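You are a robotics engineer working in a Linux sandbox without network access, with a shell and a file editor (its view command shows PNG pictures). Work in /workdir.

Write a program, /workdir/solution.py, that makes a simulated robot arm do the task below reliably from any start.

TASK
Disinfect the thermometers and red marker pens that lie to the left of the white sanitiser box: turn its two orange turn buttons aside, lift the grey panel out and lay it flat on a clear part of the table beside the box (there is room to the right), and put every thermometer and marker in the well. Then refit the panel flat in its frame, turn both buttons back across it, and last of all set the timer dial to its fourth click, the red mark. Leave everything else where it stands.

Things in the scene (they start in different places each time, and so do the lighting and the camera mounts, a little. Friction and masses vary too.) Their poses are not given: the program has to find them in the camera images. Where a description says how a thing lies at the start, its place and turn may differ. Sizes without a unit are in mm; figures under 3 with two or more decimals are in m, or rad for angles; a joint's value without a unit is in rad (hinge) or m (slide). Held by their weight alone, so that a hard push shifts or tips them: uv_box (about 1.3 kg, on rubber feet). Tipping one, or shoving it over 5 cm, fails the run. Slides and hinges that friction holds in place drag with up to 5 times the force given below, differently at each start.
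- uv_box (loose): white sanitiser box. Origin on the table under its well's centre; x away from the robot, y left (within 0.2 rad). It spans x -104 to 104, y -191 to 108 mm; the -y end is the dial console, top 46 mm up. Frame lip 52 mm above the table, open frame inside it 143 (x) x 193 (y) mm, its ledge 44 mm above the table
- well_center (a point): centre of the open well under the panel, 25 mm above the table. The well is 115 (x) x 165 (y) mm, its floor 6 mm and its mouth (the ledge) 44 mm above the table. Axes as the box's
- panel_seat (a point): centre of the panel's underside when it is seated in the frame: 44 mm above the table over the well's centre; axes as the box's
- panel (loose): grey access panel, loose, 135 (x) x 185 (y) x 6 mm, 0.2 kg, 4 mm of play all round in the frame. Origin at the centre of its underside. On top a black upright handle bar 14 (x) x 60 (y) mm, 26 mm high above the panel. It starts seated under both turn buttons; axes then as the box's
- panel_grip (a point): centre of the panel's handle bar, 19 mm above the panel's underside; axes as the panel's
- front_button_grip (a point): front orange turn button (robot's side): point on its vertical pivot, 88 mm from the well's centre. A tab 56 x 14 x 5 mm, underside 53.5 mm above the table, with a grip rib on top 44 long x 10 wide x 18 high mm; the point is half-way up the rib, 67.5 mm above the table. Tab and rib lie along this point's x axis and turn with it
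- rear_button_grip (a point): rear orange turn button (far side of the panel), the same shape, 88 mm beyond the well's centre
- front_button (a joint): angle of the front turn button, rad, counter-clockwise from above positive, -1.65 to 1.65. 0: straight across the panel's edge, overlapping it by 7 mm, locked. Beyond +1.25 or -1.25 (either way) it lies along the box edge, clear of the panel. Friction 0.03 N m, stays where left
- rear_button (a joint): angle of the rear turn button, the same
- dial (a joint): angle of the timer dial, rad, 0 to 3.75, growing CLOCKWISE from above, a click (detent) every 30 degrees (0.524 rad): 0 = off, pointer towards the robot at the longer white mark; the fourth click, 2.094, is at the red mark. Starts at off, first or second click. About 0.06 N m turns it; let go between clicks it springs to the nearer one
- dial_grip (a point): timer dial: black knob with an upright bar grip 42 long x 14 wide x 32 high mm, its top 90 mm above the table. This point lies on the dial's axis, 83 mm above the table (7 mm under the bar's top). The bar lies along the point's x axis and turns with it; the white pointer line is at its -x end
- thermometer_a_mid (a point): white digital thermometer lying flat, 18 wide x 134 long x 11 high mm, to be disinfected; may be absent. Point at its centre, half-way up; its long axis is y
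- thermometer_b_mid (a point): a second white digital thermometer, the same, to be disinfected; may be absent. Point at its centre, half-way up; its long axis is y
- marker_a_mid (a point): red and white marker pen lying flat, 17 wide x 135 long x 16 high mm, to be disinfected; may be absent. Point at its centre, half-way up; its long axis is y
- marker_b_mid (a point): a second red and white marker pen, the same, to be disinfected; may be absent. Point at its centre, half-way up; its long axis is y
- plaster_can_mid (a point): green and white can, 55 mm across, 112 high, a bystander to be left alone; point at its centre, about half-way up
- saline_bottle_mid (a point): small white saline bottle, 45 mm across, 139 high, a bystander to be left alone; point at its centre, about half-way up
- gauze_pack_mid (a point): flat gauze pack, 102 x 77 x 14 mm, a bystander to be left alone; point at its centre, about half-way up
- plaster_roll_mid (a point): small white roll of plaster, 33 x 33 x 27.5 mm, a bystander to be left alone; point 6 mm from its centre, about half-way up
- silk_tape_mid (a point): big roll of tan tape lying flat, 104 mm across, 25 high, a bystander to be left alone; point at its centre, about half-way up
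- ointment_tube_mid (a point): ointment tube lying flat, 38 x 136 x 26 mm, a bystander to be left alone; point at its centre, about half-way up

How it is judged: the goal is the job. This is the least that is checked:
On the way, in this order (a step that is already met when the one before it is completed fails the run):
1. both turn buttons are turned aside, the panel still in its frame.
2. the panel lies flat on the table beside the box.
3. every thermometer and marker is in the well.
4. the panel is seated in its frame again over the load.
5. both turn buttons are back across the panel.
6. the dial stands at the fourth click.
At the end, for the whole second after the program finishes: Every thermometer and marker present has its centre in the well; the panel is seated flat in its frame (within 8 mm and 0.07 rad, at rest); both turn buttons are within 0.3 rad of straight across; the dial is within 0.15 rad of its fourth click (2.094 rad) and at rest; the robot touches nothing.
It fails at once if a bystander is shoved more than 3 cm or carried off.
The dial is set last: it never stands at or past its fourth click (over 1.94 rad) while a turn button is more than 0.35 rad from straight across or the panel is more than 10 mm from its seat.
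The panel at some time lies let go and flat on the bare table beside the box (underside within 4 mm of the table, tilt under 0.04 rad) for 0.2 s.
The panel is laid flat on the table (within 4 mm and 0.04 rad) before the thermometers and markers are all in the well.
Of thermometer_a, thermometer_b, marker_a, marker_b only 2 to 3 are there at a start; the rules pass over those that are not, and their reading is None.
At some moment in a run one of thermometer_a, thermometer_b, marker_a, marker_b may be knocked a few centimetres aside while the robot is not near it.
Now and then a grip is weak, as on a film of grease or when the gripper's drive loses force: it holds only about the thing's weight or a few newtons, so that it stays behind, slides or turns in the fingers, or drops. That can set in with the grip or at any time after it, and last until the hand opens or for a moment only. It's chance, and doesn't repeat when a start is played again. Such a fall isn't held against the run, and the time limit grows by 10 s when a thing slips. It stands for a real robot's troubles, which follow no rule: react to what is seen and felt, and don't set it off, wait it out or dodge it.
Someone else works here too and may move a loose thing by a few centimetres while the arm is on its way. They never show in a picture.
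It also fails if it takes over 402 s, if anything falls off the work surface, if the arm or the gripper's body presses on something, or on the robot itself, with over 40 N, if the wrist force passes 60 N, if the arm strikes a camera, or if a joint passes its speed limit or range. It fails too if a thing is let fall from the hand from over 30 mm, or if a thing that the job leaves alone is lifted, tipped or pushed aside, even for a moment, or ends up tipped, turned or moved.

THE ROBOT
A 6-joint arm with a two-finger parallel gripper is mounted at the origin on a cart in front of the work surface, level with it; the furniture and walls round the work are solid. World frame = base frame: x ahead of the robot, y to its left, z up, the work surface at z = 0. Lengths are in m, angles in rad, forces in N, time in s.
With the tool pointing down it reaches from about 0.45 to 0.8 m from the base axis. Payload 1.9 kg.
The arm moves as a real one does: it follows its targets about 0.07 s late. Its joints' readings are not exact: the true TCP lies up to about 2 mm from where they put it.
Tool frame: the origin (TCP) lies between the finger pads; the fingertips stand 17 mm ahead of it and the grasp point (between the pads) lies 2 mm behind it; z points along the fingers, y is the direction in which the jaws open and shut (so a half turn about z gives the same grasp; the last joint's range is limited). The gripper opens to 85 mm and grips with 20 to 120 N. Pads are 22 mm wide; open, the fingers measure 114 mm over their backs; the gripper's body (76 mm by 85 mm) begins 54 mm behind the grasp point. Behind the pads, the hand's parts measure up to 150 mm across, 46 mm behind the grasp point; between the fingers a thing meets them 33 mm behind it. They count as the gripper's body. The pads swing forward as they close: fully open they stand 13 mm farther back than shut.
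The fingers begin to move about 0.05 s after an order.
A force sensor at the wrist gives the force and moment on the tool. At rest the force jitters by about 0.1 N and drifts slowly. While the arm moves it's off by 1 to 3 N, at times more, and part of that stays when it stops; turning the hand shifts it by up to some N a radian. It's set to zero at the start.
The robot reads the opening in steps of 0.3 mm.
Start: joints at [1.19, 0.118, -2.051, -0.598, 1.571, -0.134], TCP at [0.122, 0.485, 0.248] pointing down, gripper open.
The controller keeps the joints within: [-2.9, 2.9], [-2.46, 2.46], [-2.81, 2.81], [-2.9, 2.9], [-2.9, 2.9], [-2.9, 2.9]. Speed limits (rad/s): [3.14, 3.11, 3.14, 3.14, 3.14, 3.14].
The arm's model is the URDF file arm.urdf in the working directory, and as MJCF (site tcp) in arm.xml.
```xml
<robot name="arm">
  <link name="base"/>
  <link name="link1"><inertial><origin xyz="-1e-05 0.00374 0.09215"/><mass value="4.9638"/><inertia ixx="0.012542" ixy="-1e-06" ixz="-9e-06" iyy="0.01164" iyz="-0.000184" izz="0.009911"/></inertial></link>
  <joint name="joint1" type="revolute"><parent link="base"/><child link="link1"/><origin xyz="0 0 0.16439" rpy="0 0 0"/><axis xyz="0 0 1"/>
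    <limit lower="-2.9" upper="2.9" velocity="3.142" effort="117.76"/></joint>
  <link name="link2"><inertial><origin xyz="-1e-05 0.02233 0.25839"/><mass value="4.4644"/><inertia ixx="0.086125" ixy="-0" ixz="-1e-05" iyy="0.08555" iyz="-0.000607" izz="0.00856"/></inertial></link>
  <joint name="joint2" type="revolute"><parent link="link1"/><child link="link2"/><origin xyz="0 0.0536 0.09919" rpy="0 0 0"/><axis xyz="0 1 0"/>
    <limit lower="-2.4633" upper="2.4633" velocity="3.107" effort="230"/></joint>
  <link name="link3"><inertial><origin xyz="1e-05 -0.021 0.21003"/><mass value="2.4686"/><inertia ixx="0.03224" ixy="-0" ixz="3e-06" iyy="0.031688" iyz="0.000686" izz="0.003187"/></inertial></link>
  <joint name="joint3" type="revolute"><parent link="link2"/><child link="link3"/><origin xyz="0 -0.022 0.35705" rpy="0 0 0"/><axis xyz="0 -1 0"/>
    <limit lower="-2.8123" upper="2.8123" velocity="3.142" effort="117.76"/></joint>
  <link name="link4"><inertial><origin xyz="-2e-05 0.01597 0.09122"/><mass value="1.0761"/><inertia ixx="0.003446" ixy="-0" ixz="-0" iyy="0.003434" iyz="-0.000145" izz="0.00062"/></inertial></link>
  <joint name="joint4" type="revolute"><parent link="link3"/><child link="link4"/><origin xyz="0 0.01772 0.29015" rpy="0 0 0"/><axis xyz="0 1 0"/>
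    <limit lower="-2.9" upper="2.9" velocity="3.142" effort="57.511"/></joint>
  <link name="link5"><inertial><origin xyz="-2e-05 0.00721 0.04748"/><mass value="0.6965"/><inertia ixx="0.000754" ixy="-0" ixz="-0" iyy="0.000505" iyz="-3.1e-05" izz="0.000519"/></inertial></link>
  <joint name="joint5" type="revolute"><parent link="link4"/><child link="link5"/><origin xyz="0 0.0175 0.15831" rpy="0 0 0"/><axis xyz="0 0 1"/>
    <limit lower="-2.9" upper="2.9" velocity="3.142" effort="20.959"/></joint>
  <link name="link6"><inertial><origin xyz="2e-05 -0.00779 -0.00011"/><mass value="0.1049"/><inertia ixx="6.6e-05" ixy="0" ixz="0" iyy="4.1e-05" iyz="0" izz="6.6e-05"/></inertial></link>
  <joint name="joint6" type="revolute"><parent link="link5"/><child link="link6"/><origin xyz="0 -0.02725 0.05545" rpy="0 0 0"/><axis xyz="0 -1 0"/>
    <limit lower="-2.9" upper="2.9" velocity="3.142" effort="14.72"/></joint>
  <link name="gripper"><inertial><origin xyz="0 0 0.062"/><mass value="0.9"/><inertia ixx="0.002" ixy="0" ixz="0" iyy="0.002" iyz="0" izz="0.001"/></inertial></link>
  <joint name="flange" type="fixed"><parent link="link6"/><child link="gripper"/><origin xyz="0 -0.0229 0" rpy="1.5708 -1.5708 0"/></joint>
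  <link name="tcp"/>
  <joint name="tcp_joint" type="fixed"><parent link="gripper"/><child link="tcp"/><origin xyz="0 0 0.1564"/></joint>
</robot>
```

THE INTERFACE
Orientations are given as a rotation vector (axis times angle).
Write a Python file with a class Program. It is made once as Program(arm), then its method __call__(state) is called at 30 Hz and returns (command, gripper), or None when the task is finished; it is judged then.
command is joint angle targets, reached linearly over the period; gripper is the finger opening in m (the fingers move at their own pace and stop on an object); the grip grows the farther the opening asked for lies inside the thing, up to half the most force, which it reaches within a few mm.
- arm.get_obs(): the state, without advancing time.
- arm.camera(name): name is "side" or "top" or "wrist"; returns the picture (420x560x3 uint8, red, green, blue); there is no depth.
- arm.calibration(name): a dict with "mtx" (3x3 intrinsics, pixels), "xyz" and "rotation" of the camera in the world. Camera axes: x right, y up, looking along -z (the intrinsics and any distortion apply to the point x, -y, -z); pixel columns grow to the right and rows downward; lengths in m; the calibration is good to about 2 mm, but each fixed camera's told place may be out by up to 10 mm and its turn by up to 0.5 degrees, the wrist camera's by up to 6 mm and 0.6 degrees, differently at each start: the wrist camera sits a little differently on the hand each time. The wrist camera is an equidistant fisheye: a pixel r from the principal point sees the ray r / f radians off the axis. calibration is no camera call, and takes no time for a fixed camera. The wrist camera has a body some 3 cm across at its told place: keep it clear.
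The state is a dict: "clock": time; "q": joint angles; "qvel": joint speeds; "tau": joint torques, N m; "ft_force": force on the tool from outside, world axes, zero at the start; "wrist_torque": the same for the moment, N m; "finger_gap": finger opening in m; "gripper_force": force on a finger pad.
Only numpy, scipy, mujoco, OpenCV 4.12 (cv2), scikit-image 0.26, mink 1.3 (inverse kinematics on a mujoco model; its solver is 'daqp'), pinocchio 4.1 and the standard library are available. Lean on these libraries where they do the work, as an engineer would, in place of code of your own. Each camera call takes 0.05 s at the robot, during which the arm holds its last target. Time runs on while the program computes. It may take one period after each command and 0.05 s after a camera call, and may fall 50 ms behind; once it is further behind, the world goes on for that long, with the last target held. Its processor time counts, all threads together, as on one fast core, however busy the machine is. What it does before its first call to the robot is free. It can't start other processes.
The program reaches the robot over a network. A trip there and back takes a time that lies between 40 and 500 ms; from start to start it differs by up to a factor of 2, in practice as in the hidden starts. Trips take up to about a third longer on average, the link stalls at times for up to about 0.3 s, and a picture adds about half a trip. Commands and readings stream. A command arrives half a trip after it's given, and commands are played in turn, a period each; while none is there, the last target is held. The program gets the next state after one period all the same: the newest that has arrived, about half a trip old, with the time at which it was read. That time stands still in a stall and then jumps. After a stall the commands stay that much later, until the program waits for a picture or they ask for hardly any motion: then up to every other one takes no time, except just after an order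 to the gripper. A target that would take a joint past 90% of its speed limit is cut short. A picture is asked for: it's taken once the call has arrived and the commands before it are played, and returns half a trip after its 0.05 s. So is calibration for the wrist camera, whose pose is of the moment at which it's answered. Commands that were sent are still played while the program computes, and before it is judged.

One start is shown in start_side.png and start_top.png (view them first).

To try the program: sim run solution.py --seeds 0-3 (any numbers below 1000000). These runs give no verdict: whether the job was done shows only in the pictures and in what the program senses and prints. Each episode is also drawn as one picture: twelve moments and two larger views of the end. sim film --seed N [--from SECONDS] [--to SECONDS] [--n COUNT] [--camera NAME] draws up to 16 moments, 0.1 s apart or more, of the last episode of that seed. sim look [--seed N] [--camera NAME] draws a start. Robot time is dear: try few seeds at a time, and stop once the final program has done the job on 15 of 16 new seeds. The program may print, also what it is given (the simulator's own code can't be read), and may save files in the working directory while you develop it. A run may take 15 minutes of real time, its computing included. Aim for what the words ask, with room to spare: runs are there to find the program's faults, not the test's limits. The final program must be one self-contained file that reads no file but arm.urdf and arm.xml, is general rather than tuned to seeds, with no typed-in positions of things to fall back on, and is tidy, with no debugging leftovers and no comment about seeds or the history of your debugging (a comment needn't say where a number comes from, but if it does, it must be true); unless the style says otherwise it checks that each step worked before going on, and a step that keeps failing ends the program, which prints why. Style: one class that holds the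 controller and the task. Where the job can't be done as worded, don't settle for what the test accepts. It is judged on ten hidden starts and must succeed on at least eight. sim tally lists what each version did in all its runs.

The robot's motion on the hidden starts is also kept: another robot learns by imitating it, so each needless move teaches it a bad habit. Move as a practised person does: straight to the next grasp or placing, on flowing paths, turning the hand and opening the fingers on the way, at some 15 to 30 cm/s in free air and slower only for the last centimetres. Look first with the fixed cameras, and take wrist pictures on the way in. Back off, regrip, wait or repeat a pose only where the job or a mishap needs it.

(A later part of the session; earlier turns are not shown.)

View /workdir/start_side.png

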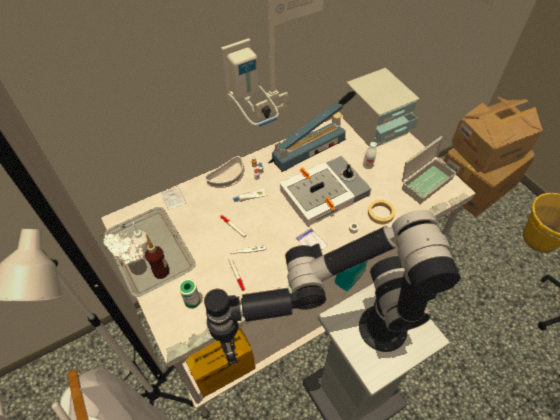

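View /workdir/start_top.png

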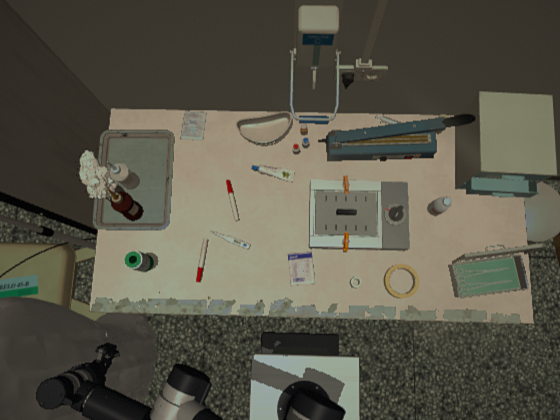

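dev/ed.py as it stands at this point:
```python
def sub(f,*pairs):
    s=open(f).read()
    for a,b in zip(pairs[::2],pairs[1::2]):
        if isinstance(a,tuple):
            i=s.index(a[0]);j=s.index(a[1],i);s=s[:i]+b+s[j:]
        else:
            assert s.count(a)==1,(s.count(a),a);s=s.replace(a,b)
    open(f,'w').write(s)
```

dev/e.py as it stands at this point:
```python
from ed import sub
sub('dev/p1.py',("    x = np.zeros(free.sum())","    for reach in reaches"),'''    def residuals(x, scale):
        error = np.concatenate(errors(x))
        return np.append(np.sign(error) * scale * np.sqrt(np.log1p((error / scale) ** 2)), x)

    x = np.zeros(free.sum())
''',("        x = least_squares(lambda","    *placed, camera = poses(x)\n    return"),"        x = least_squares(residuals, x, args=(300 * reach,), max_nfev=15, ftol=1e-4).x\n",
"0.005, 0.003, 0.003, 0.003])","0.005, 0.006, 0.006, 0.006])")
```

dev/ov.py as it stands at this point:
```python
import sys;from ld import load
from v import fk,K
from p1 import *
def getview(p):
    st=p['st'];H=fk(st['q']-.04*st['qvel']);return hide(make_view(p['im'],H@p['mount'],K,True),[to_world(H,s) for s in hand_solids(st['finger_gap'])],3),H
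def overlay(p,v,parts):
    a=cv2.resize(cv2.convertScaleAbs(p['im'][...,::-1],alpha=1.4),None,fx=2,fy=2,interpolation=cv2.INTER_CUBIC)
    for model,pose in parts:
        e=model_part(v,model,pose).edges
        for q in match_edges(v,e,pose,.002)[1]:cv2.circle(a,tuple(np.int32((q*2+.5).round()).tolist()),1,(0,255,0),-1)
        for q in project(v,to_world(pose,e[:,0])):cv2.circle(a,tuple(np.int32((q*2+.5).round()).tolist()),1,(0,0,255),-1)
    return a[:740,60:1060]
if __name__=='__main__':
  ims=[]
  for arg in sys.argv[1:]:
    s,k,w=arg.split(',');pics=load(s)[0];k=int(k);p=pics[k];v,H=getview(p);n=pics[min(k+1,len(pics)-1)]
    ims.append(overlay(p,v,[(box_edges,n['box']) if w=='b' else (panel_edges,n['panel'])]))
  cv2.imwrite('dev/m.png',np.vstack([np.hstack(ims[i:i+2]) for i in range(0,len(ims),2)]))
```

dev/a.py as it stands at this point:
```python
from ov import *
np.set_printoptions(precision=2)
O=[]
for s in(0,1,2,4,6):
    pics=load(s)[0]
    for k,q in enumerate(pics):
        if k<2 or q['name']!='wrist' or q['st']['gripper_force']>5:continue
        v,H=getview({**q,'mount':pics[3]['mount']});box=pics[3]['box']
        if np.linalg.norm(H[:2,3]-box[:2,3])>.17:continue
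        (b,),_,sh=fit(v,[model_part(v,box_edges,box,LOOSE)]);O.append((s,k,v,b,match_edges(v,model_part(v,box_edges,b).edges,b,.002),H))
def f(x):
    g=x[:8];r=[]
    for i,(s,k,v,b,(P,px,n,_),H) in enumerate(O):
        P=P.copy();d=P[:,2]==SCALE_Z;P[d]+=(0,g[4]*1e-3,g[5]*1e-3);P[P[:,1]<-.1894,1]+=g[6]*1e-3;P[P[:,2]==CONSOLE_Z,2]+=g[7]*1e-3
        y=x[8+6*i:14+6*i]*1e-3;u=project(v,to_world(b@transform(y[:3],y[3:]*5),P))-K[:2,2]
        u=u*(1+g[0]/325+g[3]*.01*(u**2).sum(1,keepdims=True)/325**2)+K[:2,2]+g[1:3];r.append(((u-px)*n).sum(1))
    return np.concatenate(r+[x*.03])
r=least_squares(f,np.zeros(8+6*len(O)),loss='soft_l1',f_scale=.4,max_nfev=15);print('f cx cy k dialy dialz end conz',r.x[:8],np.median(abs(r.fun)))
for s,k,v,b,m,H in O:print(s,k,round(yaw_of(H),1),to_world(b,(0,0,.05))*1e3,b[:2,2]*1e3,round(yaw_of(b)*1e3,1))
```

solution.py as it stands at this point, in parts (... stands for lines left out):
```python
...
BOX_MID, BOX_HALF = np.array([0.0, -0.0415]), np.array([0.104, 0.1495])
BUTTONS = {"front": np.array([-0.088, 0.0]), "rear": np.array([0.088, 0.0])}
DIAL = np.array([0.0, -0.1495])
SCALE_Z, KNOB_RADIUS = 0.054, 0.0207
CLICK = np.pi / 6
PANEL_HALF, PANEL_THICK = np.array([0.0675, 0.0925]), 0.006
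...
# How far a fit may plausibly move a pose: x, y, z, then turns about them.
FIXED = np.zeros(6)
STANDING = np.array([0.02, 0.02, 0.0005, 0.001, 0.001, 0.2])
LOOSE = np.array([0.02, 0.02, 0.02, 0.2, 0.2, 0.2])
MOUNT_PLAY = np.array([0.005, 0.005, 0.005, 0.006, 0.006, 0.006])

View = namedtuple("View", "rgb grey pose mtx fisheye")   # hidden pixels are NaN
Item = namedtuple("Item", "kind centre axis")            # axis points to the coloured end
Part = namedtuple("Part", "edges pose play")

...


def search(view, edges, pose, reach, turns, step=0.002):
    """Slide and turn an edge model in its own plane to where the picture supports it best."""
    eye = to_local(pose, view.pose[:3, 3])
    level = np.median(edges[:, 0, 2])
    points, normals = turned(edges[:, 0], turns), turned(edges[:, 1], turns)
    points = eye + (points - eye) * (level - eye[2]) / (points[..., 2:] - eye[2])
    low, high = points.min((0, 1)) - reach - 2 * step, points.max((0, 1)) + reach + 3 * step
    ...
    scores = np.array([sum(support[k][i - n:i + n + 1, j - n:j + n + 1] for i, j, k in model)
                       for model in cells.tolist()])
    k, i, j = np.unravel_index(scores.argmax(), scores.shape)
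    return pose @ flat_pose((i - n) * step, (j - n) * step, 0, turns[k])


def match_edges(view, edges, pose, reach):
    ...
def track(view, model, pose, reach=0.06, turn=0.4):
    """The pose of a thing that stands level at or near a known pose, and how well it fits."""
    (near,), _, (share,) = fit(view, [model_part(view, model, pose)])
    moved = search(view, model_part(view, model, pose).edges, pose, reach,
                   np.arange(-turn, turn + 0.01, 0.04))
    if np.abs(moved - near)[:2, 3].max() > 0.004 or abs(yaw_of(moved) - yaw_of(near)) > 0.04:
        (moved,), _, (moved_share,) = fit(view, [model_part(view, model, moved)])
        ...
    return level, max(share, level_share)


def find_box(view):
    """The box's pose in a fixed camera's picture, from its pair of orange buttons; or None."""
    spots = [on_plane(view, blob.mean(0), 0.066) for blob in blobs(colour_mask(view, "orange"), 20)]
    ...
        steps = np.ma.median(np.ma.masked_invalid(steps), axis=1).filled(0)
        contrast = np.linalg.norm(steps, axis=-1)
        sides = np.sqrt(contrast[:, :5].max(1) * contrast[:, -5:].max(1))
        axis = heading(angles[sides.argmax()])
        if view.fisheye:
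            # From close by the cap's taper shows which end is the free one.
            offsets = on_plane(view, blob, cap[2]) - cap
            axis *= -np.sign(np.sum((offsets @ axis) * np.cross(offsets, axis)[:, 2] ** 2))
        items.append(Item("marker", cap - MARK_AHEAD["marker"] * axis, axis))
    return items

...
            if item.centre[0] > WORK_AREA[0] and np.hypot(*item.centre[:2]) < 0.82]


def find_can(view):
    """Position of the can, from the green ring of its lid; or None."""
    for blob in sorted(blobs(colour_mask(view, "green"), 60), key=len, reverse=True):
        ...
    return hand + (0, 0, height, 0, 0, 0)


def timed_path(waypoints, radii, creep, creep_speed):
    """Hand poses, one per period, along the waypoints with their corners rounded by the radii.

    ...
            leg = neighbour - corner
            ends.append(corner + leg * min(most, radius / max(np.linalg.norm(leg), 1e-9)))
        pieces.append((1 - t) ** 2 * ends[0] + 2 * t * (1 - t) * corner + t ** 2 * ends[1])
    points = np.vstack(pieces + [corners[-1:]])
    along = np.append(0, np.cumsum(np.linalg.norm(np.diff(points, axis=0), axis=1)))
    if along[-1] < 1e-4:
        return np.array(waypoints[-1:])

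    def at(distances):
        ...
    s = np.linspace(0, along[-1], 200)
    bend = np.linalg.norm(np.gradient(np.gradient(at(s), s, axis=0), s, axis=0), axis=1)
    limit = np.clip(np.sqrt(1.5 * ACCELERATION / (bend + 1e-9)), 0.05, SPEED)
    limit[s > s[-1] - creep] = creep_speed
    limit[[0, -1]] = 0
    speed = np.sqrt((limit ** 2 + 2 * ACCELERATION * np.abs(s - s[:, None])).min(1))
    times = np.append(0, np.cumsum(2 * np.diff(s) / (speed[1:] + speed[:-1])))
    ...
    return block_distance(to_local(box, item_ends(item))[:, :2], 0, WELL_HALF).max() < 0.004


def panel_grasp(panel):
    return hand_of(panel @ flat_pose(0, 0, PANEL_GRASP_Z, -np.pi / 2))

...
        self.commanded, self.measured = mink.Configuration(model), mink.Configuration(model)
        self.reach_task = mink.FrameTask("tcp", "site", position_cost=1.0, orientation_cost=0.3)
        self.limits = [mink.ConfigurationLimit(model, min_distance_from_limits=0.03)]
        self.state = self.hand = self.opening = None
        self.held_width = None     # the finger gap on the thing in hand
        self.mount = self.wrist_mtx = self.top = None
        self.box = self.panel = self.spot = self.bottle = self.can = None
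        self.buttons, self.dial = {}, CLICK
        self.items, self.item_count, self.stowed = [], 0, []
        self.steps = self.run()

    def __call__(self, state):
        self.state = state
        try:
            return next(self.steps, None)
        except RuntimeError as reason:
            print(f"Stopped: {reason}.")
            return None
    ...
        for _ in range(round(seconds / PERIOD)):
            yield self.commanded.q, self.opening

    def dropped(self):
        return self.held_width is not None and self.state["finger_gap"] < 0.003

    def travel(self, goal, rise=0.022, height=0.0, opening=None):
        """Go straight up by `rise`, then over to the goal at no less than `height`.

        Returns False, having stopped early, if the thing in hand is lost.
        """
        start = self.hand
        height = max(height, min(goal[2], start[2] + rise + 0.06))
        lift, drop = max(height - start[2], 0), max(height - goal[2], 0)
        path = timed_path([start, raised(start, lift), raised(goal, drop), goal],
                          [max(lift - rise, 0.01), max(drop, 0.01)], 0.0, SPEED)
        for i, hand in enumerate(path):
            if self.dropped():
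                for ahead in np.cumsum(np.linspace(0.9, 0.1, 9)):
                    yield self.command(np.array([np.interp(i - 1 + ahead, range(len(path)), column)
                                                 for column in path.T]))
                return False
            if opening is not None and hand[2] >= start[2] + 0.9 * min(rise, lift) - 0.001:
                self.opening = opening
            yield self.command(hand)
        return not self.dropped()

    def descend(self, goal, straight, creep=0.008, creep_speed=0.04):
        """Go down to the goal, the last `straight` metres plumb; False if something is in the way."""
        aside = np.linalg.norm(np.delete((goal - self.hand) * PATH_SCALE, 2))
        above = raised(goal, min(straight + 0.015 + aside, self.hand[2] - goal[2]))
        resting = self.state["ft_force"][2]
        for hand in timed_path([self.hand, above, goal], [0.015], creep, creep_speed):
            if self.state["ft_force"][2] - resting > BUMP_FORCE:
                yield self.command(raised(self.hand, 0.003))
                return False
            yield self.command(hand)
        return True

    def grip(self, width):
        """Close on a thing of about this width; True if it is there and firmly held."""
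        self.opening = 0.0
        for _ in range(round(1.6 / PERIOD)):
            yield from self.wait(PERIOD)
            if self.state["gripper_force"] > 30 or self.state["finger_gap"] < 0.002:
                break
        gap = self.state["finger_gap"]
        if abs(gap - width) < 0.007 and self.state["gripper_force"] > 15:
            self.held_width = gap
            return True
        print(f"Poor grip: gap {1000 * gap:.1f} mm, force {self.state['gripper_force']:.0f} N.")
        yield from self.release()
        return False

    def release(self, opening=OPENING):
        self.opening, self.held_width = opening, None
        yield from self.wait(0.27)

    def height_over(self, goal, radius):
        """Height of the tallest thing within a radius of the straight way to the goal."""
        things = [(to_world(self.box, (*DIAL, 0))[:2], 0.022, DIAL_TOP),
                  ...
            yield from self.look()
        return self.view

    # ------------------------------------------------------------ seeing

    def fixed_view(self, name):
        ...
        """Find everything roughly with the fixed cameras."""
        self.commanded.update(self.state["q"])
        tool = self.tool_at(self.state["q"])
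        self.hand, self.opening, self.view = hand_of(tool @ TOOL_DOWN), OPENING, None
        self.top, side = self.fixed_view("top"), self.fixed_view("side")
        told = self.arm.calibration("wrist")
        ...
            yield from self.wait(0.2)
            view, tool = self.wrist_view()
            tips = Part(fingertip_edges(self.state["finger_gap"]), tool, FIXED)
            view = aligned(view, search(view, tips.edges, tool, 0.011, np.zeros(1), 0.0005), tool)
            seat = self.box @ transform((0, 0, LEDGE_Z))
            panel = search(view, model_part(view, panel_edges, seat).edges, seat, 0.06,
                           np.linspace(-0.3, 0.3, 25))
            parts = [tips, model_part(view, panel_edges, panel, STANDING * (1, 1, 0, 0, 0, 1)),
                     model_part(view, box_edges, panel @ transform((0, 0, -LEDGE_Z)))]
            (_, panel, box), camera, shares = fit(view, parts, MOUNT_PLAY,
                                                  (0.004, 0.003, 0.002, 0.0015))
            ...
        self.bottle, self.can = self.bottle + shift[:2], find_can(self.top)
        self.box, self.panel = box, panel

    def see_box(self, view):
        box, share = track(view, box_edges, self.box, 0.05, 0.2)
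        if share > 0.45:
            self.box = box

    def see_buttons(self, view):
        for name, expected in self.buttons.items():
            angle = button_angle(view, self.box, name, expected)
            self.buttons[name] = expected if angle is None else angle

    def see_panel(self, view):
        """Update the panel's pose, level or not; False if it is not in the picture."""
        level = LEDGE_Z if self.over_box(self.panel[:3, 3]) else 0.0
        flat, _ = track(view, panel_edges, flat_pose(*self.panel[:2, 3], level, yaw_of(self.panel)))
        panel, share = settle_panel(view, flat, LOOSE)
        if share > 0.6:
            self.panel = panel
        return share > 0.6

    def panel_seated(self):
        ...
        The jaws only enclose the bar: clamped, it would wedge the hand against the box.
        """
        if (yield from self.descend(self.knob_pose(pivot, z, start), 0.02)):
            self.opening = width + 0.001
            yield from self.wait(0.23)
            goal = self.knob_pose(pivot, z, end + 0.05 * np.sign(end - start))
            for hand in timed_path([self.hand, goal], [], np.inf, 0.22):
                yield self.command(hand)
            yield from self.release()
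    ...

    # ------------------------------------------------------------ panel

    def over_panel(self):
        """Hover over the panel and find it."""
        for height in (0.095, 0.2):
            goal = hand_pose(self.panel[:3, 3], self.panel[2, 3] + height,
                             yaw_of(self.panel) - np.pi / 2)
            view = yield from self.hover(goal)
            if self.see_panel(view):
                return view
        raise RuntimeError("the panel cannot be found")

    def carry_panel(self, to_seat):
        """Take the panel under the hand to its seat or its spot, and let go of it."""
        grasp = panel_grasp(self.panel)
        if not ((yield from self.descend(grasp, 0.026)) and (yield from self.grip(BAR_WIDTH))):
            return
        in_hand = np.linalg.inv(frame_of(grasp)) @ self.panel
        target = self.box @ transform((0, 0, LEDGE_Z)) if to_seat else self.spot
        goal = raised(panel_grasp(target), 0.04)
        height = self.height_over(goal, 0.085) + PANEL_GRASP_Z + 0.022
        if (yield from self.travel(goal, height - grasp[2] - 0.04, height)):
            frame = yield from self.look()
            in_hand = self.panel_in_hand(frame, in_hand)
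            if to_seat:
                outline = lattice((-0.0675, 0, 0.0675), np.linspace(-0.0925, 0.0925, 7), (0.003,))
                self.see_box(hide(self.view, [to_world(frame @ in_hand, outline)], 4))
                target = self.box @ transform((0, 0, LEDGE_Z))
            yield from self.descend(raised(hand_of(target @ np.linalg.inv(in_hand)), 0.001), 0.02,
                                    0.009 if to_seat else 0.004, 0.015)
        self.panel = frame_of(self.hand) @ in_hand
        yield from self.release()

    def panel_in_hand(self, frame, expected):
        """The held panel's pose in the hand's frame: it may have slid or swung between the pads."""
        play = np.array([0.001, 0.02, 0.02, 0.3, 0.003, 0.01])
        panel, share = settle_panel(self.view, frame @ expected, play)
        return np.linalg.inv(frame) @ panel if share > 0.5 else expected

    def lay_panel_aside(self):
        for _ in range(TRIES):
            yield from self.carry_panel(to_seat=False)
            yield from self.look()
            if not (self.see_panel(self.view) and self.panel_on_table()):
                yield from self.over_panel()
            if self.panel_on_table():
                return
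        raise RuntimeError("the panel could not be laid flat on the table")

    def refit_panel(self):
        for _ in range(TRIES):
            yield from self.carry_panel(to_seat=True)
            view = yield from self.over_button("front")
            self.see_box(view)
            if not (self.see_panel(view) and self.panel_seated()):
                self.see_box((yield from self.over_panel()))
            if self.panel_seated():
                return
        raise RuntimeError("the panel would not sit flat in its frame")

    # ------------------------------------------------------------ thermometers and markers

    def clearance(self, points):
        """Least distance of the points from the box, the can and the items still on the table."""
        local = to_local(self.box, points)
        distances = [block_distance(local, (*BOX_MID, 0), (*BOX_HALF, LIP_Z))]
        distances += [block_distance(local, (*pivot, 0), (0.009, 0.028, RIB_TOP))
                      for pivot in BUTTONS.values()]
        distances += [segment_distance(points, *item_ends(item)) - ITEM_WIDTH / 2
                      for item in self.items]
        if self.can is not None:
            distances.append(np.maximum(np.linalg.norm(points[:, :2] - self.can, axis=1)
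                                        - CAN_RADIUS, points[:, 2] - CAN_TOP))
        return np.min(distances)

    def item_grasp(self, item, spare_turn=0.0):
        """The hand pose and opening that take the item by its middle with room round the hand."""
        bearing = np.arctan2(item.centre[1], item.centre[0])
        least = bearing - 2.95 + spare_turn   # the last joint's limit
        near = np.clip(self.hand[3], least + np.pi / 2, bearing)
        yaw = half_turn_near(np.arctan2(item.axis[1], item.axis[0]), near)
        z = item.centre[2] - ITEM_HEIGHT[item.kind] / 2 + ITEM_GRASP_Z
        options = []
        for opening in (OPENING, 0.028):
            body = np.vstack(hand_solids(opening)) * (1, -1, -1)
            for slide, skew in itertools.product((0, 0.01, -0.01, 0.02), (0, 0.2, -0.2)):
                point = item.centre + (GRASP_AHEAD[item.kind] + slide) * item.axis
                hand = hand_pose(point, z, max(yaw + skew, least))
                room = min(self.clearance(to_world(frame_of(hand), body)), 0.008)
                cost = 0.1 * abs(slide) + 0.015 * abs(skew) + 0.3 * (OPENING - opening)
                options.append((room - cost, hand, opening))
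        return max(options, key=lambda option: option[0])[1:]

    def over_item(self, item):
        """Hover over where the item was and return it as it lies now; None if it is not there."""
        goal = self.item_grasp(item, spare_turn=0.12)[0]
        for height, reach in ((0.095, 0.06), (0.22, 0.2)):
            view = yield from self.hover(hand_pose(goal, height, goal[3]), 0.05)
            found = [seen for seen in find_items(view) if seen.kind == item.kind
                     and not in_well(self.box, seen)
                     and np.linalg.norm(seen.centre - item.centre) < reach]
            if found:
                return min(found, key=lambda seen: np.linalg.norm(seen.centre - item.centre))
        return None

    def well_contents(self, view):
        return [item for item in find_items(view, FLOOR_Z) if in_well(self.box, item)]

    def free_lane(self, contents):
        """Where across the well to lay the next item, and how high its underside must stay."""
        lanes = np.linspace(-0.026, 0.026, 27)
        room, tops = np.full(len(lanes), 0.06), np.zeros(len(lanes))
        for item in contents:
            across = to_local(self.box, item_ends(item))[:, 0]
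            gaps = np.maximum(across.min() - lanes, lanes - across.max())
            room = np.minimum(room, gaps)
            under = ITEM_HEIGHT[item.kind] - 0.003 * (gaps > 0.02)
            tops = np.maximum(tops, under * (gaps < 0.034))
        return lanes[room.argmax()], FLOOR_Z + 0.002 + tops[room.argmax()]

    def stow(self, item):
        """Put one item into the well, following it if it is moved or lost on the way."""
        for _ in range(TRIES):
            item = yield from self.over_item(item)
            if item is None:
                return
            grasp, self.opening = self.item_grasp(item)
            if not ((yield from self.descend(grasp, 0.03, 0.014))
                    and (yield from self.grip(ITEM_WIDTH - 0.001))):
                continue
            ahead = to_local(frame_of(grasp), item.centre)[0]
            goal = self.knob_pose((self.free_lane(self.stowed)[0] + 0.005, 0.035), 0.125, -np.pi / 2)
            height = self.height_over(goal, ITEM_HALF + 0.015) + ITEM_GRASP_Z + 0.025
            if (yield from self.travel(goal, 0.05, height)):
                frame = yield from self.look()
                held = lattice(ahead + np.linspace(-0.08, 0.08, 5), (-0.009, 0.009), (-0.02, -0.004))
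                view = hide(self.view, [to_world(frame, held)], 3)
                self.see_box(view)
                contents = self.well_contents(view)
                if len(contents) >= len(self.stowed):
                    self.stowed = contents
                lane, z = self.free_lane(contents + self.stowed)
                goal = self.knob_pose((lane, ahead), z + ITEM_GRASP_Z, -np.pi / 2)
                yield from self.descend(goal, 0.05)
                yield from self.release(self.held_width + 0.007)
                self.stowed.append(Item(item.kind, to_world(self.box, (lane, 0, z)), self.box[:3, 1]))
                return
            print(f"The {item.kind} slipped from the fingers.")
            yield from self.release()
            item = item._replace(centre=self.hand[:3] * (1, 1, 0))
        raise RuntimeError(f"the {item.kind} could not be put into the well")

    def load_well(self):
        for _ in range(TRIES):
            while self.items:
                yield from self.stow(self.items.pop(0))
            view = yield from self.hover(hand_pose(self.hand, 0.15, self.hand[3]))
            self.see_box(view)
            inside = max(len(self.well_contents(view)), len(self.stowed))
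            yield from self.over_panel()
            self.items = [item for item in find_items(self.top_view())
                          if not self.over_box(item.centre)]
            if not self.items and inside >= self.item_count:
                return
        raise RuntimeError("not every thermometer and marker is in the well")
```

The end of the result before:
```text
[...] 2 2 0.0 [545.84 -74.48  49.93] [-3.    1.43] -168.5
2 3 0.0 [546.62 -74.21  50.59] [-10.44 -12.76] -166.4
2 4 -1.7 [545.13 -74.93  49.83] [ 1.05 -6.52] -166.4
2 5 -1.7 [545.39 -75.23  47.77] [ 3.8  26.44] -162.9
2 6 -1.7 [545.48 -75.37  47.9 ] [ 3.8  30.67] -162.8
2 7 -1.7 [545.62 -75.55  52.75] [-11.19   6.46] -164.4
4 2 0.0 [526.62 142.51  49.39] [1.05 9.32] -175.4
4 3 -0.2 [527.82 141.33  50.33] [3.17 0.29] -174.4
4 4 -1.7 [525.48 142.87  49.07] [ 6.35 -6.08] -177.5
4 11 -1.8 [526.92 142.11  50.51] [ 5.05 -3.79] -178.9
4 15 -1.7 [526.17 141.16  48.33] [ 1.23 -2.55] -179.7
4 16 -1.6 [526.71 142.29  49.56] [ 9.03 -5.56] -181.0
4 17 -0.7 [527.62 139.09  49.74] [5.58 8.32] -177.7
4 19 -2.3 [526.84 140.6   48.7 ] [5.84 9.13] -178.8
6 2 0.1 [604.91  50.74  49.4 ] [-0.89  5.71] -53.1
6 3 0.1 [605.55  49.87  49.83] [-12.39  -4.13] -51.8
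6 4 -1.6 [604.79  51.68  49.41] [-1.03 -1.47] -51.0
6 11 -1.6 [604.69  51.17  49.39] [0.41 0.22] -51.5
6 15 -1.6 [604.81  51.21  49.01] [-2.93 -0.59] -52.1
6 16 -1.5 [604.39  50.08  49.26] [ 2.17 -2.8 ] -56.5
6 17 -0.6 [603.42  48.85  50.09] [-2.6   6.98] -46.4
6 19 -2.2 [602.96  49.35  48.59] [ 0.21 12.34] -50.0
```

```bash
cd /workdir; cat > dev/e.py <<'E'
from ed import sub
sub('dev/p1.py',"-0.1495]","-0.149]","= 0.054, 0.0207","= 0.0545, 0.0207",
'''Item = namedtuple("Item", "kind centre axis")            # axis points to the coloured end''',
'''# An item's axis points to its coloured end. A stray one need not lie flat on the table.
Item = namedtuple("Item", "kind centre axis stray", defaults=(False,))''',
"LOOSE = np","LEVEL = np.array([0.02, 0.02, 0.0, 0.0, 0.0, 0.2])\nLOOSE = np",
"        axis = heading(angles[sides.argmax()])\n","""        axis = heading(angles[sides.argmax()])
        if seen_mean(colours[sides.argmax(), :, 6, 1]) < (0.0 if view.fisheye else 0.5):
            continue
        if view.rgb[blob[:, 1], blob[:, 0], 0].max() < (0.0 if view.fisheye else 0.33):
            continue
""",
"def find_box",'''def find_fallen_panel(view, near):
    """The pose of a panel that lies anyhow near a given pose, and how well it fits."""
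    tilts = [(0, 0), (0, -0.25), (0, 0.25)] + [(a, 0) for a in (-0.55, -0.35, -0.17, 0.17, 0.35)]
    guesses = []
    for z, tilt in itertools.product((0.0, 0.025, 0.05, 0.075), tilts):
        if z > 0 or not any(tilt):
            pose = flat_pose(*near[:2, 3], z, yaw_of(near)) @ transform((0, 0, 0), (*tilt, 0))
            guesses.append(search(view, model_part(view, panel_edges, pose).edges, pose, 0.13,
                                  np.linspace(-0.6, 0.6, 17), 0.003))
    fits = []
    for pose, _ in sorted(guesses, key=lambda guess: -guess[1])[:6]:
        (pose,), _, (share,) = fit(view, [model_part(view, panel_edges, pose, LOOSE)],
                                   reaches=(0.008, 0.006, 0.004, 0.003, 0.002))
        fits.append((pose, share))
    return max(fits, key=lambda found: found[1])


def find_box''',
'''supports it best."""''','''supports it best.

    Returns that pose and its support.
    """''',"0, turns[k])\n","0, turns[k]), scores.max()\n",
"    moved = search(view, model_part(view, model, pose).edges, pose, reach,\n                   np","    moved, _ = search(view, model_part(view, model, pose).edges, pose, reach,\n                      np",
"def find_can",'''def mark_of(item):
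    """The middle of a marker's cap, or of a thermometer's button."""
    up = 0.005 if item.kind == "thermometer" else 0.0
    return item.centre + MARK_AHEAD[item.kind] * item.axis + (0, 0, up)


def triangulate(eyes, sightings):
    """An item's true pose from how it looked from two places, and by how far the rays miss."""
    rays = [mark_of(seen) - eye for eye, seen in zip(eyes, sightings)]
    lengths = np.linalg.lstsq(np.column_stack([rays[0], -rays[1]]), eyes[1] - eyes[0], rcond=None)[0]
    marks = [eye + length * ray for eye, length, ray in zip(eyes, lengths, rays)]
    axis = np.cross(*(np.cross(ray, seen.axis) for ray, seen in zip(rays, sightings)))
    item = sightings[0]._replace(axis=axis * np.sign(axis @ sightings[0].axis) / np.linalg.norm(axis))
    centre = item.centre + np.mean(marks, axis=0) - mark_of(item)
    return item._replace(centre=centre), np.linalg.norm(marks[0] - marks[1])


def swing_in_hand(view, frame, item):
    """By how much a held item, given in the hand's frame, has swung about the pads."""
    if item.kind == "marker":
        seen = colour_mask(view, "red") > 0
        ring = heading(np.arange(12) * np.pi / 6)[:, ::-1]
        shape = np.vstack([0.0075 * ring - (0.0225, 0, 0), 0.005 * ring + (0.0225, 0, 0)])
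    else:
        seen = view.rgb[..., 2] > 1.6 * view.rgb[..., 0]
        shape = lattice((-0.005, 0.005), (-0.003, 0.003), (0,))
    pads = np.array([0, 0, -0.013])
    shape = shape * np.sign(item.axis[0]) + mark_of(item) * (1, 0, 1) - pads
    swings = np.linspace(-1, 1, 21)
    scores = np.zeros(len(swings))
    for (i, swing), slide in itertools.product(enumerate(swings), (-0.002, 0, 0.002)):
        pose = frame @ transform(pads + (slide, 0, 0), (0, swing, 0))
        outline = cv2.convexHull(np.int32(project(view, to_world(pose, shape)).round()))
        x, y, w, h = cv2.boundingRect(outline)
        x, y = max(x - 5, 0), max(y - 5, 0)
        window = np.s_[y:y + h + 10, x:x + w + 10]
        if seen[window].any():
            drawn = cv2.fillConvexPoly(np.zeros(seen[window].shape, np.uint8), outline - (x, y), 1)
            drawn = (drawn > 0) & np.isfinite(view.grey[window])
            overlap = (drawn & seen[window]).sum() / ((drawn | seen[window]).sum() + 30)
            scores[i] = max(scores[i], overlap)
    if scores.max() > max(0.4, scores[np.abs(swings) < 0.15].max() + 0.15):
        return swings[scores.argmax()]
    return 0.0


def find_can''')
sub('dev/p2.py',
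("def timed_path","    points = np.vstack(pieces"),'''def timed_path(start, bends, goal, creep=0.0, creep_speed=SPEED):
    """Hand poses, one per period, from start to goal past (corner, radius) bends.

    The hand slows down to take the last `creep` metres at `creep_speed`.
    """
    bends = [(corner, radius) for corner, radius in bends
             if min(np.abs(corner - start).max(), np.abs(corner - goal).max()) > 1e-4]
    corners = np.array([start, *(corner for corner, _ in bends), goal]) * PATH_SCALE
    t = np.linspace(0, 1, 60)[:, None]
    pieces = [corners[:1]]
    for i, (_, radius) in enumerate(bends, 1):
        ends = []
        for j in (i - 1, i + 1):
            leg, most = corners[j] - corners[i], 0.5 if 0 < j <= len(bends) else 1.0
            ends.append(corners[i] + leg * min(most, radius / max(np.linalg.norm(leg), 1e-9)))
        pieces.append((1 - t) ** 2 * ends[0] + 2 * t * (1 - t) * corners[i] + t ** 2 * ends[1])
''',"np.array(waypoints[-1:])","np.array([goal])",
"    limit[s > s[-1] - creep] = creep_speed\n","    limit = np.minimum(limit, creep_speed + 9 * np.maximum(s[-1] - s - creep, 0))\n",
"def panel_grasp",'''def box_blocks():
    """The open box with its buttons aside, as (middle, half size) blocks that stand on the table."""
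    blocks = [((*BOX_MID, 0), (*BOX_HALF, FLOOR_Z)), ((*DIAL, 0), (0.104, 0.042, CONSOLE_Z)),
              ((*DIAL, 0), (0.034, 0.034, SCALE_Z)), ((*DIAL, 0), (0.021, 0.021, DIAL_TOP))]
    blocks += [((*pivot, 0), (0.009, 0.028, RIB_TOP)) for pivot in BUTTONS.values()]
    for (inner, top), side in itertools.product(((WELL_HALF, LEDGE_Z), (FRAME_HALF, LIP_Z)), (-1, 1)):
        mid, half = side * (LIP_HALF + inner) / 2, (LIP_HALF - inner) / 2
        blocks += [((mid[0], 0, 0), (half[0], LIP_HALF[1], top)),
                   ((0, mid[1], 0), (LIP_HALF[0], half[1], top))]
    return np.array(blocks)


def panel_grasp''',
"        self.state = self.hand = self.opening = None\n","        self.state = self.hand = self.opening = self.view = None\n",
"        self.mount = self.wrist_mtx","        self.held_at = None        # the joint angles when it was last felt\n        self.mount = self.wrist_mtx",
"self.hand, self.opening, self.view = hand_of(tool @ TOOL_DOWN), OPENING, None","self.hand, self.opening = hand_of(tool @ TOOL_DOWN), OPENING",
"        self.state = state\n        try","        self.state = state\n        if state[\"gripper_force\"] > 2:\n            self.held_at = state[\"q\"]\n        try",
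("    def dropped","    def grip("),'''    def dropped(self):
        return self.held_width is not None and self.state["finger_gap"] < 0.5 * self.held_width

    def travel(self, goal, rise=0.022, height=0.0, opening=None):
        """Go straight up by `rise`, then over to the goal at no less than `height`.

        Returns False, having stopped early, if the thing in hand is lost.
        """
        start = self.hand
        height = max(height, min(goal[2], start[2] + rise + 0.06))
        lift, drop = max(height - start[2], 0), max(height - goal[2], 0)
        path = timed_path(start, [(hand_pose(start, start[2] + lift, start[3]), max(lift - rise, 0.01)),
                                  (raised(goal, drop), np.clip(drop, 0.01, 0.06))], goal)
        for i, hand in enumerate(path):
            if self.dropped():
                for ahead in np.cumsum(np.linspace(0.85, 0.1, 6)):
                    yield self.command(np.array([np.interp(i - 1 + ahead, range(len(path)), column)
                                                 for column in path.T]))
                return False
            if opening is not None and hand[2] >= start[2] + 0.9 * min(rise, lift) - 0.001:
                self.opening = opening
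            yield self.command(hand)
        return not self.dropped()

    def descend(self, goal, straight, creep=0.004, creep_speed=0.04):
        """Go down to the goal, the last `straight` metres along the fingers; False on a bump."""
        aside = np.linalg.norm(np.delete((goal - self.hand) * PATH_SCALE, 2))
        above = goal.copy()
        above[:3] += frame_of(goal)[:3, 2] * min(straight + 0.015 + aside, self.hand[2] - goal[2])
        resting = self.state["ft_force"][2]
        for hand in timed_path(self.hand, [(above, 0.015 + aside / 2)], goal, creep, creep_speed):
            if self.state["ft_force"][2] - resting > BUMP_FORCE:
                touch = self.tool_at(self.state["q"])[2, 3]
                for back in timed_path(self.hand, [], raised(self.hand, touch - self.hand[2])):
                    yield self.command(back)
                print("The hand met something on its way down.")
                return False
            yield self.command(hand)
        return True

''',
("    def grip(","    def release"),'''    def grip(self, width):
        """Close on a thing of about this width; True if it is there and firmly held."""
        self.opening = 0.0
        for _ in range(round(1.6 / PERIOD)):
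            yield from self.wait(PERIOD)
            if self.state["gripper_force"] > 50 or self.state["finger_gap"] < 0.002:
                break
        gap = self.state["finger_gap"]
        if abs(gap - width) < 0.008 and self.state["gripper_force"] > 30:
            self.held_width = gap
            return True
        print(f"Poor grip: gap {1000 * gap:.1f} mm, force {self.state['gripper_force']:.0f} N.")
        yield from self.release()
        return False

    def ease_grip(self):
        """Hold lightly, so that a thing that touches down early gives way between the pads."""
        self.opening = self.held_width + 0.0007

''',
("    def height_over","    # ------------------------------------------------------------ seeing"),'''    def height_over(self, goal, half):
        """Height of the tallest thing that a rectangle carried straight to the goal passes over."""
        things = [(to_world(self.box, (*DIAL, 0))[:2], 0.04, DIAL_TOP),
                  (self.bottle, BOTTLE_RADIUS, BOTTLE_TOP), (self.can, CAN_RADIUS, CAN_TOP)]
        frames = [frame_of(hand_pose(hand, 0, hand[3])) for hand in np.linspace(self.hand, goal, 25)]
        return max([RIB_TOP] + [
            top for xy, radius, top in things if xy is not None
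            and block_distance(np.array([to_local(frame, (*xy, 0))[:2] for frame in frames]),
                               0, half).min() < radius + 0.014])

    def hover(self, goal, rise=0.022):
        """Take the empty hand to a pose over the work, and return the wrist camera's view there."""
        if self.view is None or np.abs((goal - self.hand) * PATH_SCALE).max() > 0.04:
            height = self.height_over(goal, (0.03, 0.05)) + TIP_AHEAD + 0.018
            yield from self.travel(goal, rise, height, OPENING)
            yield from self.look()
        return self.view

''',
"            view = aligned(view, search(view, tips.edges, tool, 0.011, np.zeros(1), 0.0005), tool)","            seen, _ = search(view, tips.edges, tool, 0.011, np.zeros(1), 0.0005)\n            view = aligned(view, seen, tool)",
"            panel = search(view, model_part(view, panel_edges, seat).edges, seat, 0.06,\n  ","            panel, _ = search(view, model_part(view, panel_edges, seat).edges, seat, 0.06,\n     ",
"STANDING * (1, 1, 0, 0, 0, 1)","LEVEL","transform((0, 0, -LEDGE_Z)))]","transform((0, 0, -LEDGE_Z)), LEVEL)]",
("    def see_box","    def see_buttons"),'''    def see_box(self, view):
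        """Follow the box if it has clearly moved; otherwise average this sighting in."""
        box, share = track(view, box_edges, self.box, 0.05, 0.2)
        if np.linalg.norm((box - self.box)[:2, 3]) < 0.004:
            self.box = flat_pose(*(box + self.box)[:3, 3] / 2, (yaw_of(box) + yaw_of(self.box)) / 2)
        elif share > 0.55:
            self.box = box

''',
'''        level = LEDGE_Z if self.over_box(self.panel[:3, 3]) else 0.0
''','''        level = LEDGE_Z if self.over_box(self.panel[:3, 3]) else 0.0
''',
'''        if share > 0.6:
            self.panel = panel
''','''        if tilt_of(self.panel) > 0.03 or abs(self.panel[2, 3] - level) > 0.005:
            (leaning,), _, (leaning_share,) = fit(view, [model_part(view, panel_edges, self.panel, LOOSE)],
                                                  reaches=(0.008, 0.005, 0.003, 0.002))
            if leaning_share > share + 0.06:
                panel, share = leaning, leaning_share
        if share > 0.6:
            self.panel = panel
''',
"width + 0.001\n","width + 0.002\n","end + 0.05 *","end + 0.085 *","timed_path([self.hand, goal], [], np.inf, 0.22)","timed_path(self.hand, [], goal, np.inf, 0.22)",
("    def over_panel","    def panel_in_hand"),'''    def over_panel(self):
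        """Hover over the panel and find it, from higher up first if it is not where it was."""
        for _ in range(TRIES):
            yaw = yaw_of(self.panel) - np.pi / 2
            if self.panel_lost:
                view = yield from self.hover(hand_pose(self.panel[:3, 3] - 0.03 * heading(yaw), 0.24, yaw))
                self.panel, _ = find_fallen_panel(view, self.panel)
            over = to_world(self.panel, (0, 0, 0.095))
            view = yield from self.hover(hand_pose(over, over[2], yaw_of(self.panel) - np.pi / 2))
            self.panel_lost = not self.see_panel(view)
            if not self.panel_lost:
                return view
        raise RuntimeError("the panel cannot be found")

    def carry_panel(self, to_seat):
        """Take the panel under the hand to its seat or its spot; False if it did not get there."""
        grasp = panel_grasp(self.panel)
        level = self.panel_on_table() or self.panel_seated()
        if not level:
            grasp[:3] += 0.004 * self.panel[:3, 2]
        if not ((yield from self.descend(grasp, 0.026)) and (yield from self.grip(BAR_WIDTH))):
            return False
        in_hand = np.linalg.inv(frame_of(grasp)) @ self.panel
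        target = self.box @ transform((0, 0, LEDGE_Z)) if to_seat else self.spot
        # The last look is taken where the fingertips would just clear the handle of a lost panel.
        goal = raised(panel_grasp(target), 0.024)
        height = self.height_over(goal, PANEL_HALF[::-1]) + PANEL_GRASP_Z + 0.022
        height = max(height, grasp[2] + 0.06 + 0.06 * tilt_of(self.panel))
        if (yield from self.travel(goal, height - grasp[2] - 0.04, height)):
            frame = yield from self.look()
        if self.dropped():
            print("The panel slipped from the fingers.")
            self.panel, self.panel_lost = self.tool_at(self.held_at) @ TOOL_DOWN @ in_hand, True
            self.held_width = None
            return False
        in_hand = self.panel_in_hand(frame, in_hand)
        if to_seat:
            outline = lattice((-0.0675, 0, 0.0675), np.linspace(-0.0925, 0.0925, 7), (0.003,))
            self.see_box(hide(self.view, [to_world(frame @ in_hand, outline)], 4))
            target = self.box @ transform((0, 0, LEDGE_Z))
        self.ease_grip()
        yield from self.descend(raised(hand_of(target @ np.linalg.inv(in_hand)), 0.001), 0.02,
                                0.007 if to_seat else 0.002, 0.02)
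        self.panel = target
        yield from self.release()
        return True

''',
"        panel, share = settle_panel(self.view, frame @ expected, play)\n",'''        panel, share = settle_panel(self.view, frame @ expected, play)
        if share < 0.6:
            for slide, swing in itertools.product((0.0, -0.01), (-0.3, -0.1, 0.1, 0.3)):
                guess = frame @ transform((0, 0, slide), (0, swing, 0)) @ expected
                (moved,), _, (moved_share,) = fit(
                    self.view, [model_part(self.view, panel_edges, guess, play)],
                    reaches=(0.008, 0.005, 0.003, 0.002))
                if moved_share > share + 0.06:
                    panel, share = moved, moved_share
''',
("    def lay_panel_aside","    # ------------------------------------------------------------ thermo"),'''    def lay_panel_aside(self):
        for _ in range(TRIES):
            if (yield from self.carry_panel(to_seat=False)):
                yield from self.look()
                if self.see_panel(self.view) and self.panel_on_table():
                    return
            yield from self.over_panel()
            if self.panel_on_table():
                return
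        raise RuntimeError("the panel could not be laid flat on the table")

    def refit_panel(self):
        for _ in range(TRIES):
            if (yield from self.carry_panel(to_seat=True)):
                view = yield from self.over_button("front")
                self.see_box(view)
                if self.see_panel(view) and self.panel_seated():
                    return
            self.see_box((yield from self.over_panel()))
            if self.panel_seated():
                return
        raise RuntimeError("the panel would not sit flat in its frame")

''',"        self.buttons, self.dial = {}, CLICK\n","        self.buttons, self.dial, self.panel_lost = {}, CLICK, False\n")
s=open('dev/p2.py').read();s=s[:s.index("    def clearance")]+'''    def clearance(self, points):
        """Least distance of the points from the box, the panel, the can and the other items."""
        mid, half = box_blocks().transpose(1, 0, 2)
        distances = [block_distance(to_local(self.box, points)[:, None], mid, half).min(1),
                     block_distance(to_local(self.panel, points), 0, (*PANEL_HALF, PANEL_THICK))]
        distances += [segment_distance(points, *item_ends(item)) - ITEM_WIDTH / 2
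                      for item in self.items + self.stowed]
        if self.can is not None:
            distances.append(np.maximum(np.linalg.norm(points[:, :2] - self.can, axis=1)
                                        - CAN_RADIUS, points[:, 2] - CAN_TOP))
        return np.min(distances)

    def item_grasp(self, item, spare_turn=0.0):
        """The hand pose and opening that take the item near its middle with room round the hand."""
        bearing = np.arctan2(item.centre[1], item.centre[0])
        least = bearing - 2.95 + spare_turn   # the last joint's limit
        near = np.clip(self.hand[3], least + np.pi / 2, bearing)
        yaw = half_turn_near(np.arctan2(item.axis[1], item.axis[0]), near)
        pitch = np.clip(-np.arctan(item.axis[2] / (item.axis @ heading(yaw))), -0.4, 0.4)
        options = [(0.1 * abs(slide) + 0.015 * abs(skew) + 0.3 * (OPENING - opening) + 1.1 * up,
                    slide, skew, opening, up)
                   for slide in (0, 0.01, -0.01, 0.02, -0.02) for skew in (0, 0.2, -0.2)
                   for opening in (OPENING, 0.027) for up in (0, 0.003)]
        best = (-np.inf,)
        for cost, slide, skew, opening, up in sorted(options):
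            if 0.008 - cost < best[0]:
                break
            frame = (flat_pose(*item.centre + (GRASP_AHEAD[item.kind] + slide) * item.axis,
                               max(yaw + skew, least)) @ transform((0, 0, 0), (0, pitch, 0))
                     @ transform((0, 0, ITEM_GRASP_Z - ITEM_HEIGHT[item.kind] / 2 + up)))
            body = np.vstack([(s[:, None] + s)[np.triu_indices(len(s))] / 2
                              for s in hand_solids(opening)])
            room = min(self.clearance(to_world(frame @ TOOL_DOWN, body)), 0.008)
            best = max(best, (room + 2 * min(room - 0.002, 0) - cost, hand_of(frame), opening),
                       key=lambda option: option[0])
        return best[1:]

    def note_items(self, view):
        """Update the places of the items that the view shows in the well or still on the table."""
        inside = [item for item in find_items(view, FLOOR_Z) if in_well(self.box, item)]
        for seen in inside:
            before = nearest(self.stowed, seen, np.inf)
            self.stowed = [item for item in self.stowed if item is not before]
        self.stowed += inside

    def over_item(self, item):
        """Hover over where the item was and return it as it lies now; None if it is not there."""
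        goal = self.item_grasp(item, spare_turn=0.12)[0]
        if not item.stray:
            found = find_items((yield from self.hover(hand_pose(goal, 0.095, goal[3]), 0.05)))
            seen = nearest(found, item, 0.07)
            others = [other for other in found if other is not seen]
            self.items = [nearest(others, other, 0.07) or other for other in self.items]
            if seen is not None:
                return seen
        high = hand_pose(goal[:3] - 0.03 * heading(goal[3]), 0.21, goal[3])
        first = yield from self.hover(high, 0.05)
        self.note_items(first)
        seen = nearest([other for other in find_items(first, FLOOR_Z)
                        if not in_well(self.box, other) and not nearest(self.items, other, 0.015)],
                       item, 0.25)
        if seen is None:
            return None
        # A second view from one side tells how high the item lies and how it slopes.
        goal = self.item_grasp(seen, spare_turn=0.12)[0]
        aside = heading(goal[3] + np.pi / 2)
        offset = (first.pose[:3, 3] - seen.centre) @ aside
        places = [seen.centre + (offset + side) * aside - 0.04 * heading(goal[3])
                  for side in (-0.11, 0.11)]
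        place = min(places, key=lambda p: abs(np.hypot(*p[:2]) - 0.6) + np.linalg.norm(p - seen.centre))
        second = yield from self.hover(hand_pose(place, 0.19, goal[3]))
        pairs = [triangulate((first.pose[:3, 3], second.pose[:3, 3]), (seen, other))
                 for other in find_items(second, FLOOR_Z)
                 if other.kind == seen.kind and other.axis @ seen.axis > 0.8]
        pairs = [(true, miss) for true, miss in pairs if miss < 0.008 and -0.01 < true.centre[2] < 0.1]
        if not pairs:
            return None
        true = min(pairs, key=lambda pair: pair[1])[0]
        if mark_of(true)[2] < 0.016 and abs(true.axis[2]) < 0.15:
            return nearest(find_items(first), true, 0.03)
        return true._replace(stray=True)

    def free_lane(self, kind):
        """Where across the well to lay the next item, and the hand's height for letting it go.

        The fingertips stay as high as the items' tops, so that they cannot come down on one.
        """
        lanes = np.linspace(-0.026, 0.026, 27)
        room, tips = np.full(len(lanes), 0.06), np.full(len(lanes), ITEM_HEIGHT[kind] - 0.001)
        for item in self.stowed:
            across = to_local(self.box, item_ends(item))[:, 0]
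            gaps = np.maximum(across.min() - lanes, lanes - across.max())
            room = np.minimum(room, gaps)
            tips = np.maximum(tips, (ITEM_HEIGHT[item.kind] + 0.005 * (gaps < 0.02)) * (gaps < 0.034))
        return lanes[room.argmax()], FLOOR_Z + tips[room.argmax()] + TIP_AHEAD

    def stow(self, item):
        """Put one item into the well, following it if it is moved or lost on the way."""
        for _ in range(TRIES):
            item = yield from self.over_item(item)
            if item is None:
                return
            grasp, self.opening = self.item_grasp(item)
            if not ((yield from self.descend(grasp, 0.03, 0.008, 0.008 if item.stray else 0.04))
                    and (yield from self.grip(ITEM_WIDTH - 0.001))):
                continue
            held = item._replace(centre=to_local(frame_of(grasp), item.centre),
                                 axis=item.axis @ frame_of(grasp)[:3, :3])
            goal = self.box_pose((self.free_lane(item.kind)[0] + 0.005, 0.035), 0.125, -np.pi / 2)
            height = self.height_over(goal, (ITEM_HALF + 0.015, 0.04)) + ITEM_GRASP_Z + 0.025
            if (yield from self.travel(goal, 0.05, max(height, grasp[2] + 0.06))):
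                frame = yield from self.look()
            if not self.dropped():
                yield from self.lay_in_well(frame, held)
                return
            print(f"The {item.kind} slipped from the fingers.")
            self.held_width = None
            item = Item(item.kind, self.tool_at(self.held_at)[:3, 3] * (1, 1, 0),
                        heading(self.hand[3]), stray=True)
        raise RuntimeError(f"the {item.kind} could not be put into the well")

    def lay_in_well(self, frame, held):
        """Lower the item, which is given in the hand's frame, from over the well and let it go."""
        ahead, swing = held.centre[0], swing_in_hand(self.view, frame, held)
        if swing:
            print(f"The {held.kind} has swung {swing:.1f} rad in the fingers.")
        outline = lattice(ahead + np.linspace(-0.08, 0.08, 5), (-0.009, 0.009), (-0.02, -0.004))
        view = hide(self.view, [to_world(frame @ transform((0, 0, 0), (0, swing, 0)), outline)], 3)
        self.see_box(view)
        self.note_items(view)
        lane, z = self.free_lane(held.kind)
        lean = np.clip(swing, -0.45, 0.45)
        pads = frame_of(self.box_pose((lane, ahead), z - 0.013 + 0.02 * abs(swing), -np.pi / 2))
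        self.ease_grip()
        yield from self.descend(hand_of(pads @ transform((0, 0, 0), (0, -lean, 0))
                                        @ transform((0, 0, 0.013))),
                                0.05, 0.002 + 0.06 * abs(swing - lean))
        yield from self.release(self.held_width + 0.008)
        self.stowed.append(Item(held.kind, to_world(self.box, (lane, 0, 0.014)), self.box[:3, 1]))

    def load_well(self):
        for _ in range(TRIES):
            while self.items:
                yield from self.stow(self.items.pop(0))
            view = yield from self.hover(self.box_pose((0, 0), 0.16, -np.pi / 2), 0.05)
            self.see_box(view)
            self.note_items(view)
            self.items = [item._replace(stray=True) for item in find_items(view, FLOOR_Z)
                          if not in_well(self.box, item)]
            if self.items:
                continue
            yield from self.over_panel()
            top = self.top_view()
            self.note_items(top)
            self.items = [item._replace(stray=True) for item in find_items(top)
                          if not self.over_box(item.centre)]
            if not self.items and len(self.stowed) >= self.item_count:
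                return
        raise RuntimeError("not every thermometer and marker is in the well")
'''
s=s.replace("knob_pose","box_pose").replace("def box_blocks",'''def nearest(items, like, reach):
    """The item of the same kind that lies closest to another, within reach; or None."""
    distances = [np.linalg.norm(item.centre - like.centre) if item.kind == like.kind else np.inf
                 for item in items]
    return items[np.argmin(distances)] if min(distances, default=np.inf) < reach else None


def box_blocks''').replace('''    def note_items(self, view):
        """Update the places of the items that the view shows in the well or still on the table."""''','''    def see_load(self, view):
        """Update the list of stowed items with those that the view shows in the well."""''').replace("note_items","see_load")
open('dev/p2.py','w').write(s)
E
PYTHONPATH=dev python3 dev/e.py; cat dev/p1.py dev/p2.py > solution.py; python3 dev/t1.py | awk '{printf "%s:%s ",$1,$3}'
cat > dev/a.py <<'E'
import sys;sys.path.insert(0,'.')
from ov import *
from solution import *
import time
print()
for s,k,kind,sg in((6,8,'thermometer',-1),(6,10,'marker',1),(0,8,'thermometer',-1),(0,10,'thermometer',1),(0,12,'marker',-1),(4,8,'thermometer',-1),(4,10,'marker',1)):
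    p=load(s)[0][k];v,H=getview(p);t=time.process_time();print(s,k,swing_in_hand(v,H@TOOL_DOWN,Item(kind,np.array([-sg*GRASP_AHEAD[kind],0,ITEM_HEIGHT[kind]/2-ITEM_GRASP_Z]),np.array([sg,0,0.]))),time.process_time()-t)
pics=load(2)[0];v,H=getview(pics[7]);true=pics[4]['panel'];rng=np.random.default_rng(0)
for i in range(8):
    new=true@transform((0,0,rng.uniform(-.03,.04)),(rng.uniform(-.5,.35),rng.normal()*.12,rng.normal()*.2));v2=v._replace(pose=new@np.linalg.inv(true)@v.pose);t=time.process_time()
    p,sh=find_fallen_panel(v2,true@transform((*rng.uniform(-.08,.08,2),0)));print((p-new)[:3,3],round(tilt_of(np.linalg.inv(p)@new),3),round(sh,2),round(time.process_time()-t,2))
E
python3 dev/a.py
```

```text
0:ttm 1:tmm 2:tmm 3:tmm 4:tm 5:ttm 6:tm 7:tmm 8:ttm 9:ttm 10:ttm 11:ttm 12:tm 13:ttm 14:tmm 15:tmm 16:ttm 17:tmm 18:ttm 19:mm 20:tmm 21:ttm 22:ttm 23:ttm 24:mm 25:mm 26:tm 27:ttm 28:tmm 29:tt 30:ttm 31:tm 32:tt 33:tm 34:tmm 35:tmm 36:tmm 37:tt 38:ttm 39:tm 40:tt 41:tm 42:ttm 43:ttm 44:tm 45:tt 46:tm 47:tmm 
6 8 -0.6 0.0029017019999999505
6 10 0.0 0.004810333
0 8 0.0 0.0029803120000000405
0 10 0.0 0.0033827330000000266
0 12 0.0 0.004555172999999968
4 8 0.0 0.0027311219999999192
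4 10 0.0 0.004380644000000045
[-0.0035  0.0008  0.0082] 0.05 0.93 0.64
[-0.0055 -0.0006  0.0069] 0.049 0.92 0.63
[-0.0061  0.0037  0.007 ] 0.107 0.94 0.6
[-0.0041 -0.0013  0.0079] 0.05 0.93 0.66
[-0.0049  0.0012  0.0072] 0.051 0.93 0.62
[-0.0043 -0.0003  0.0077] 0.051 0.92 0.64
[-0.0033 -0.0043  0.007 ] 0.05 0.93 0.6
[-0.004   0.0008  0.0078] 0.051 0.93 0.61
```

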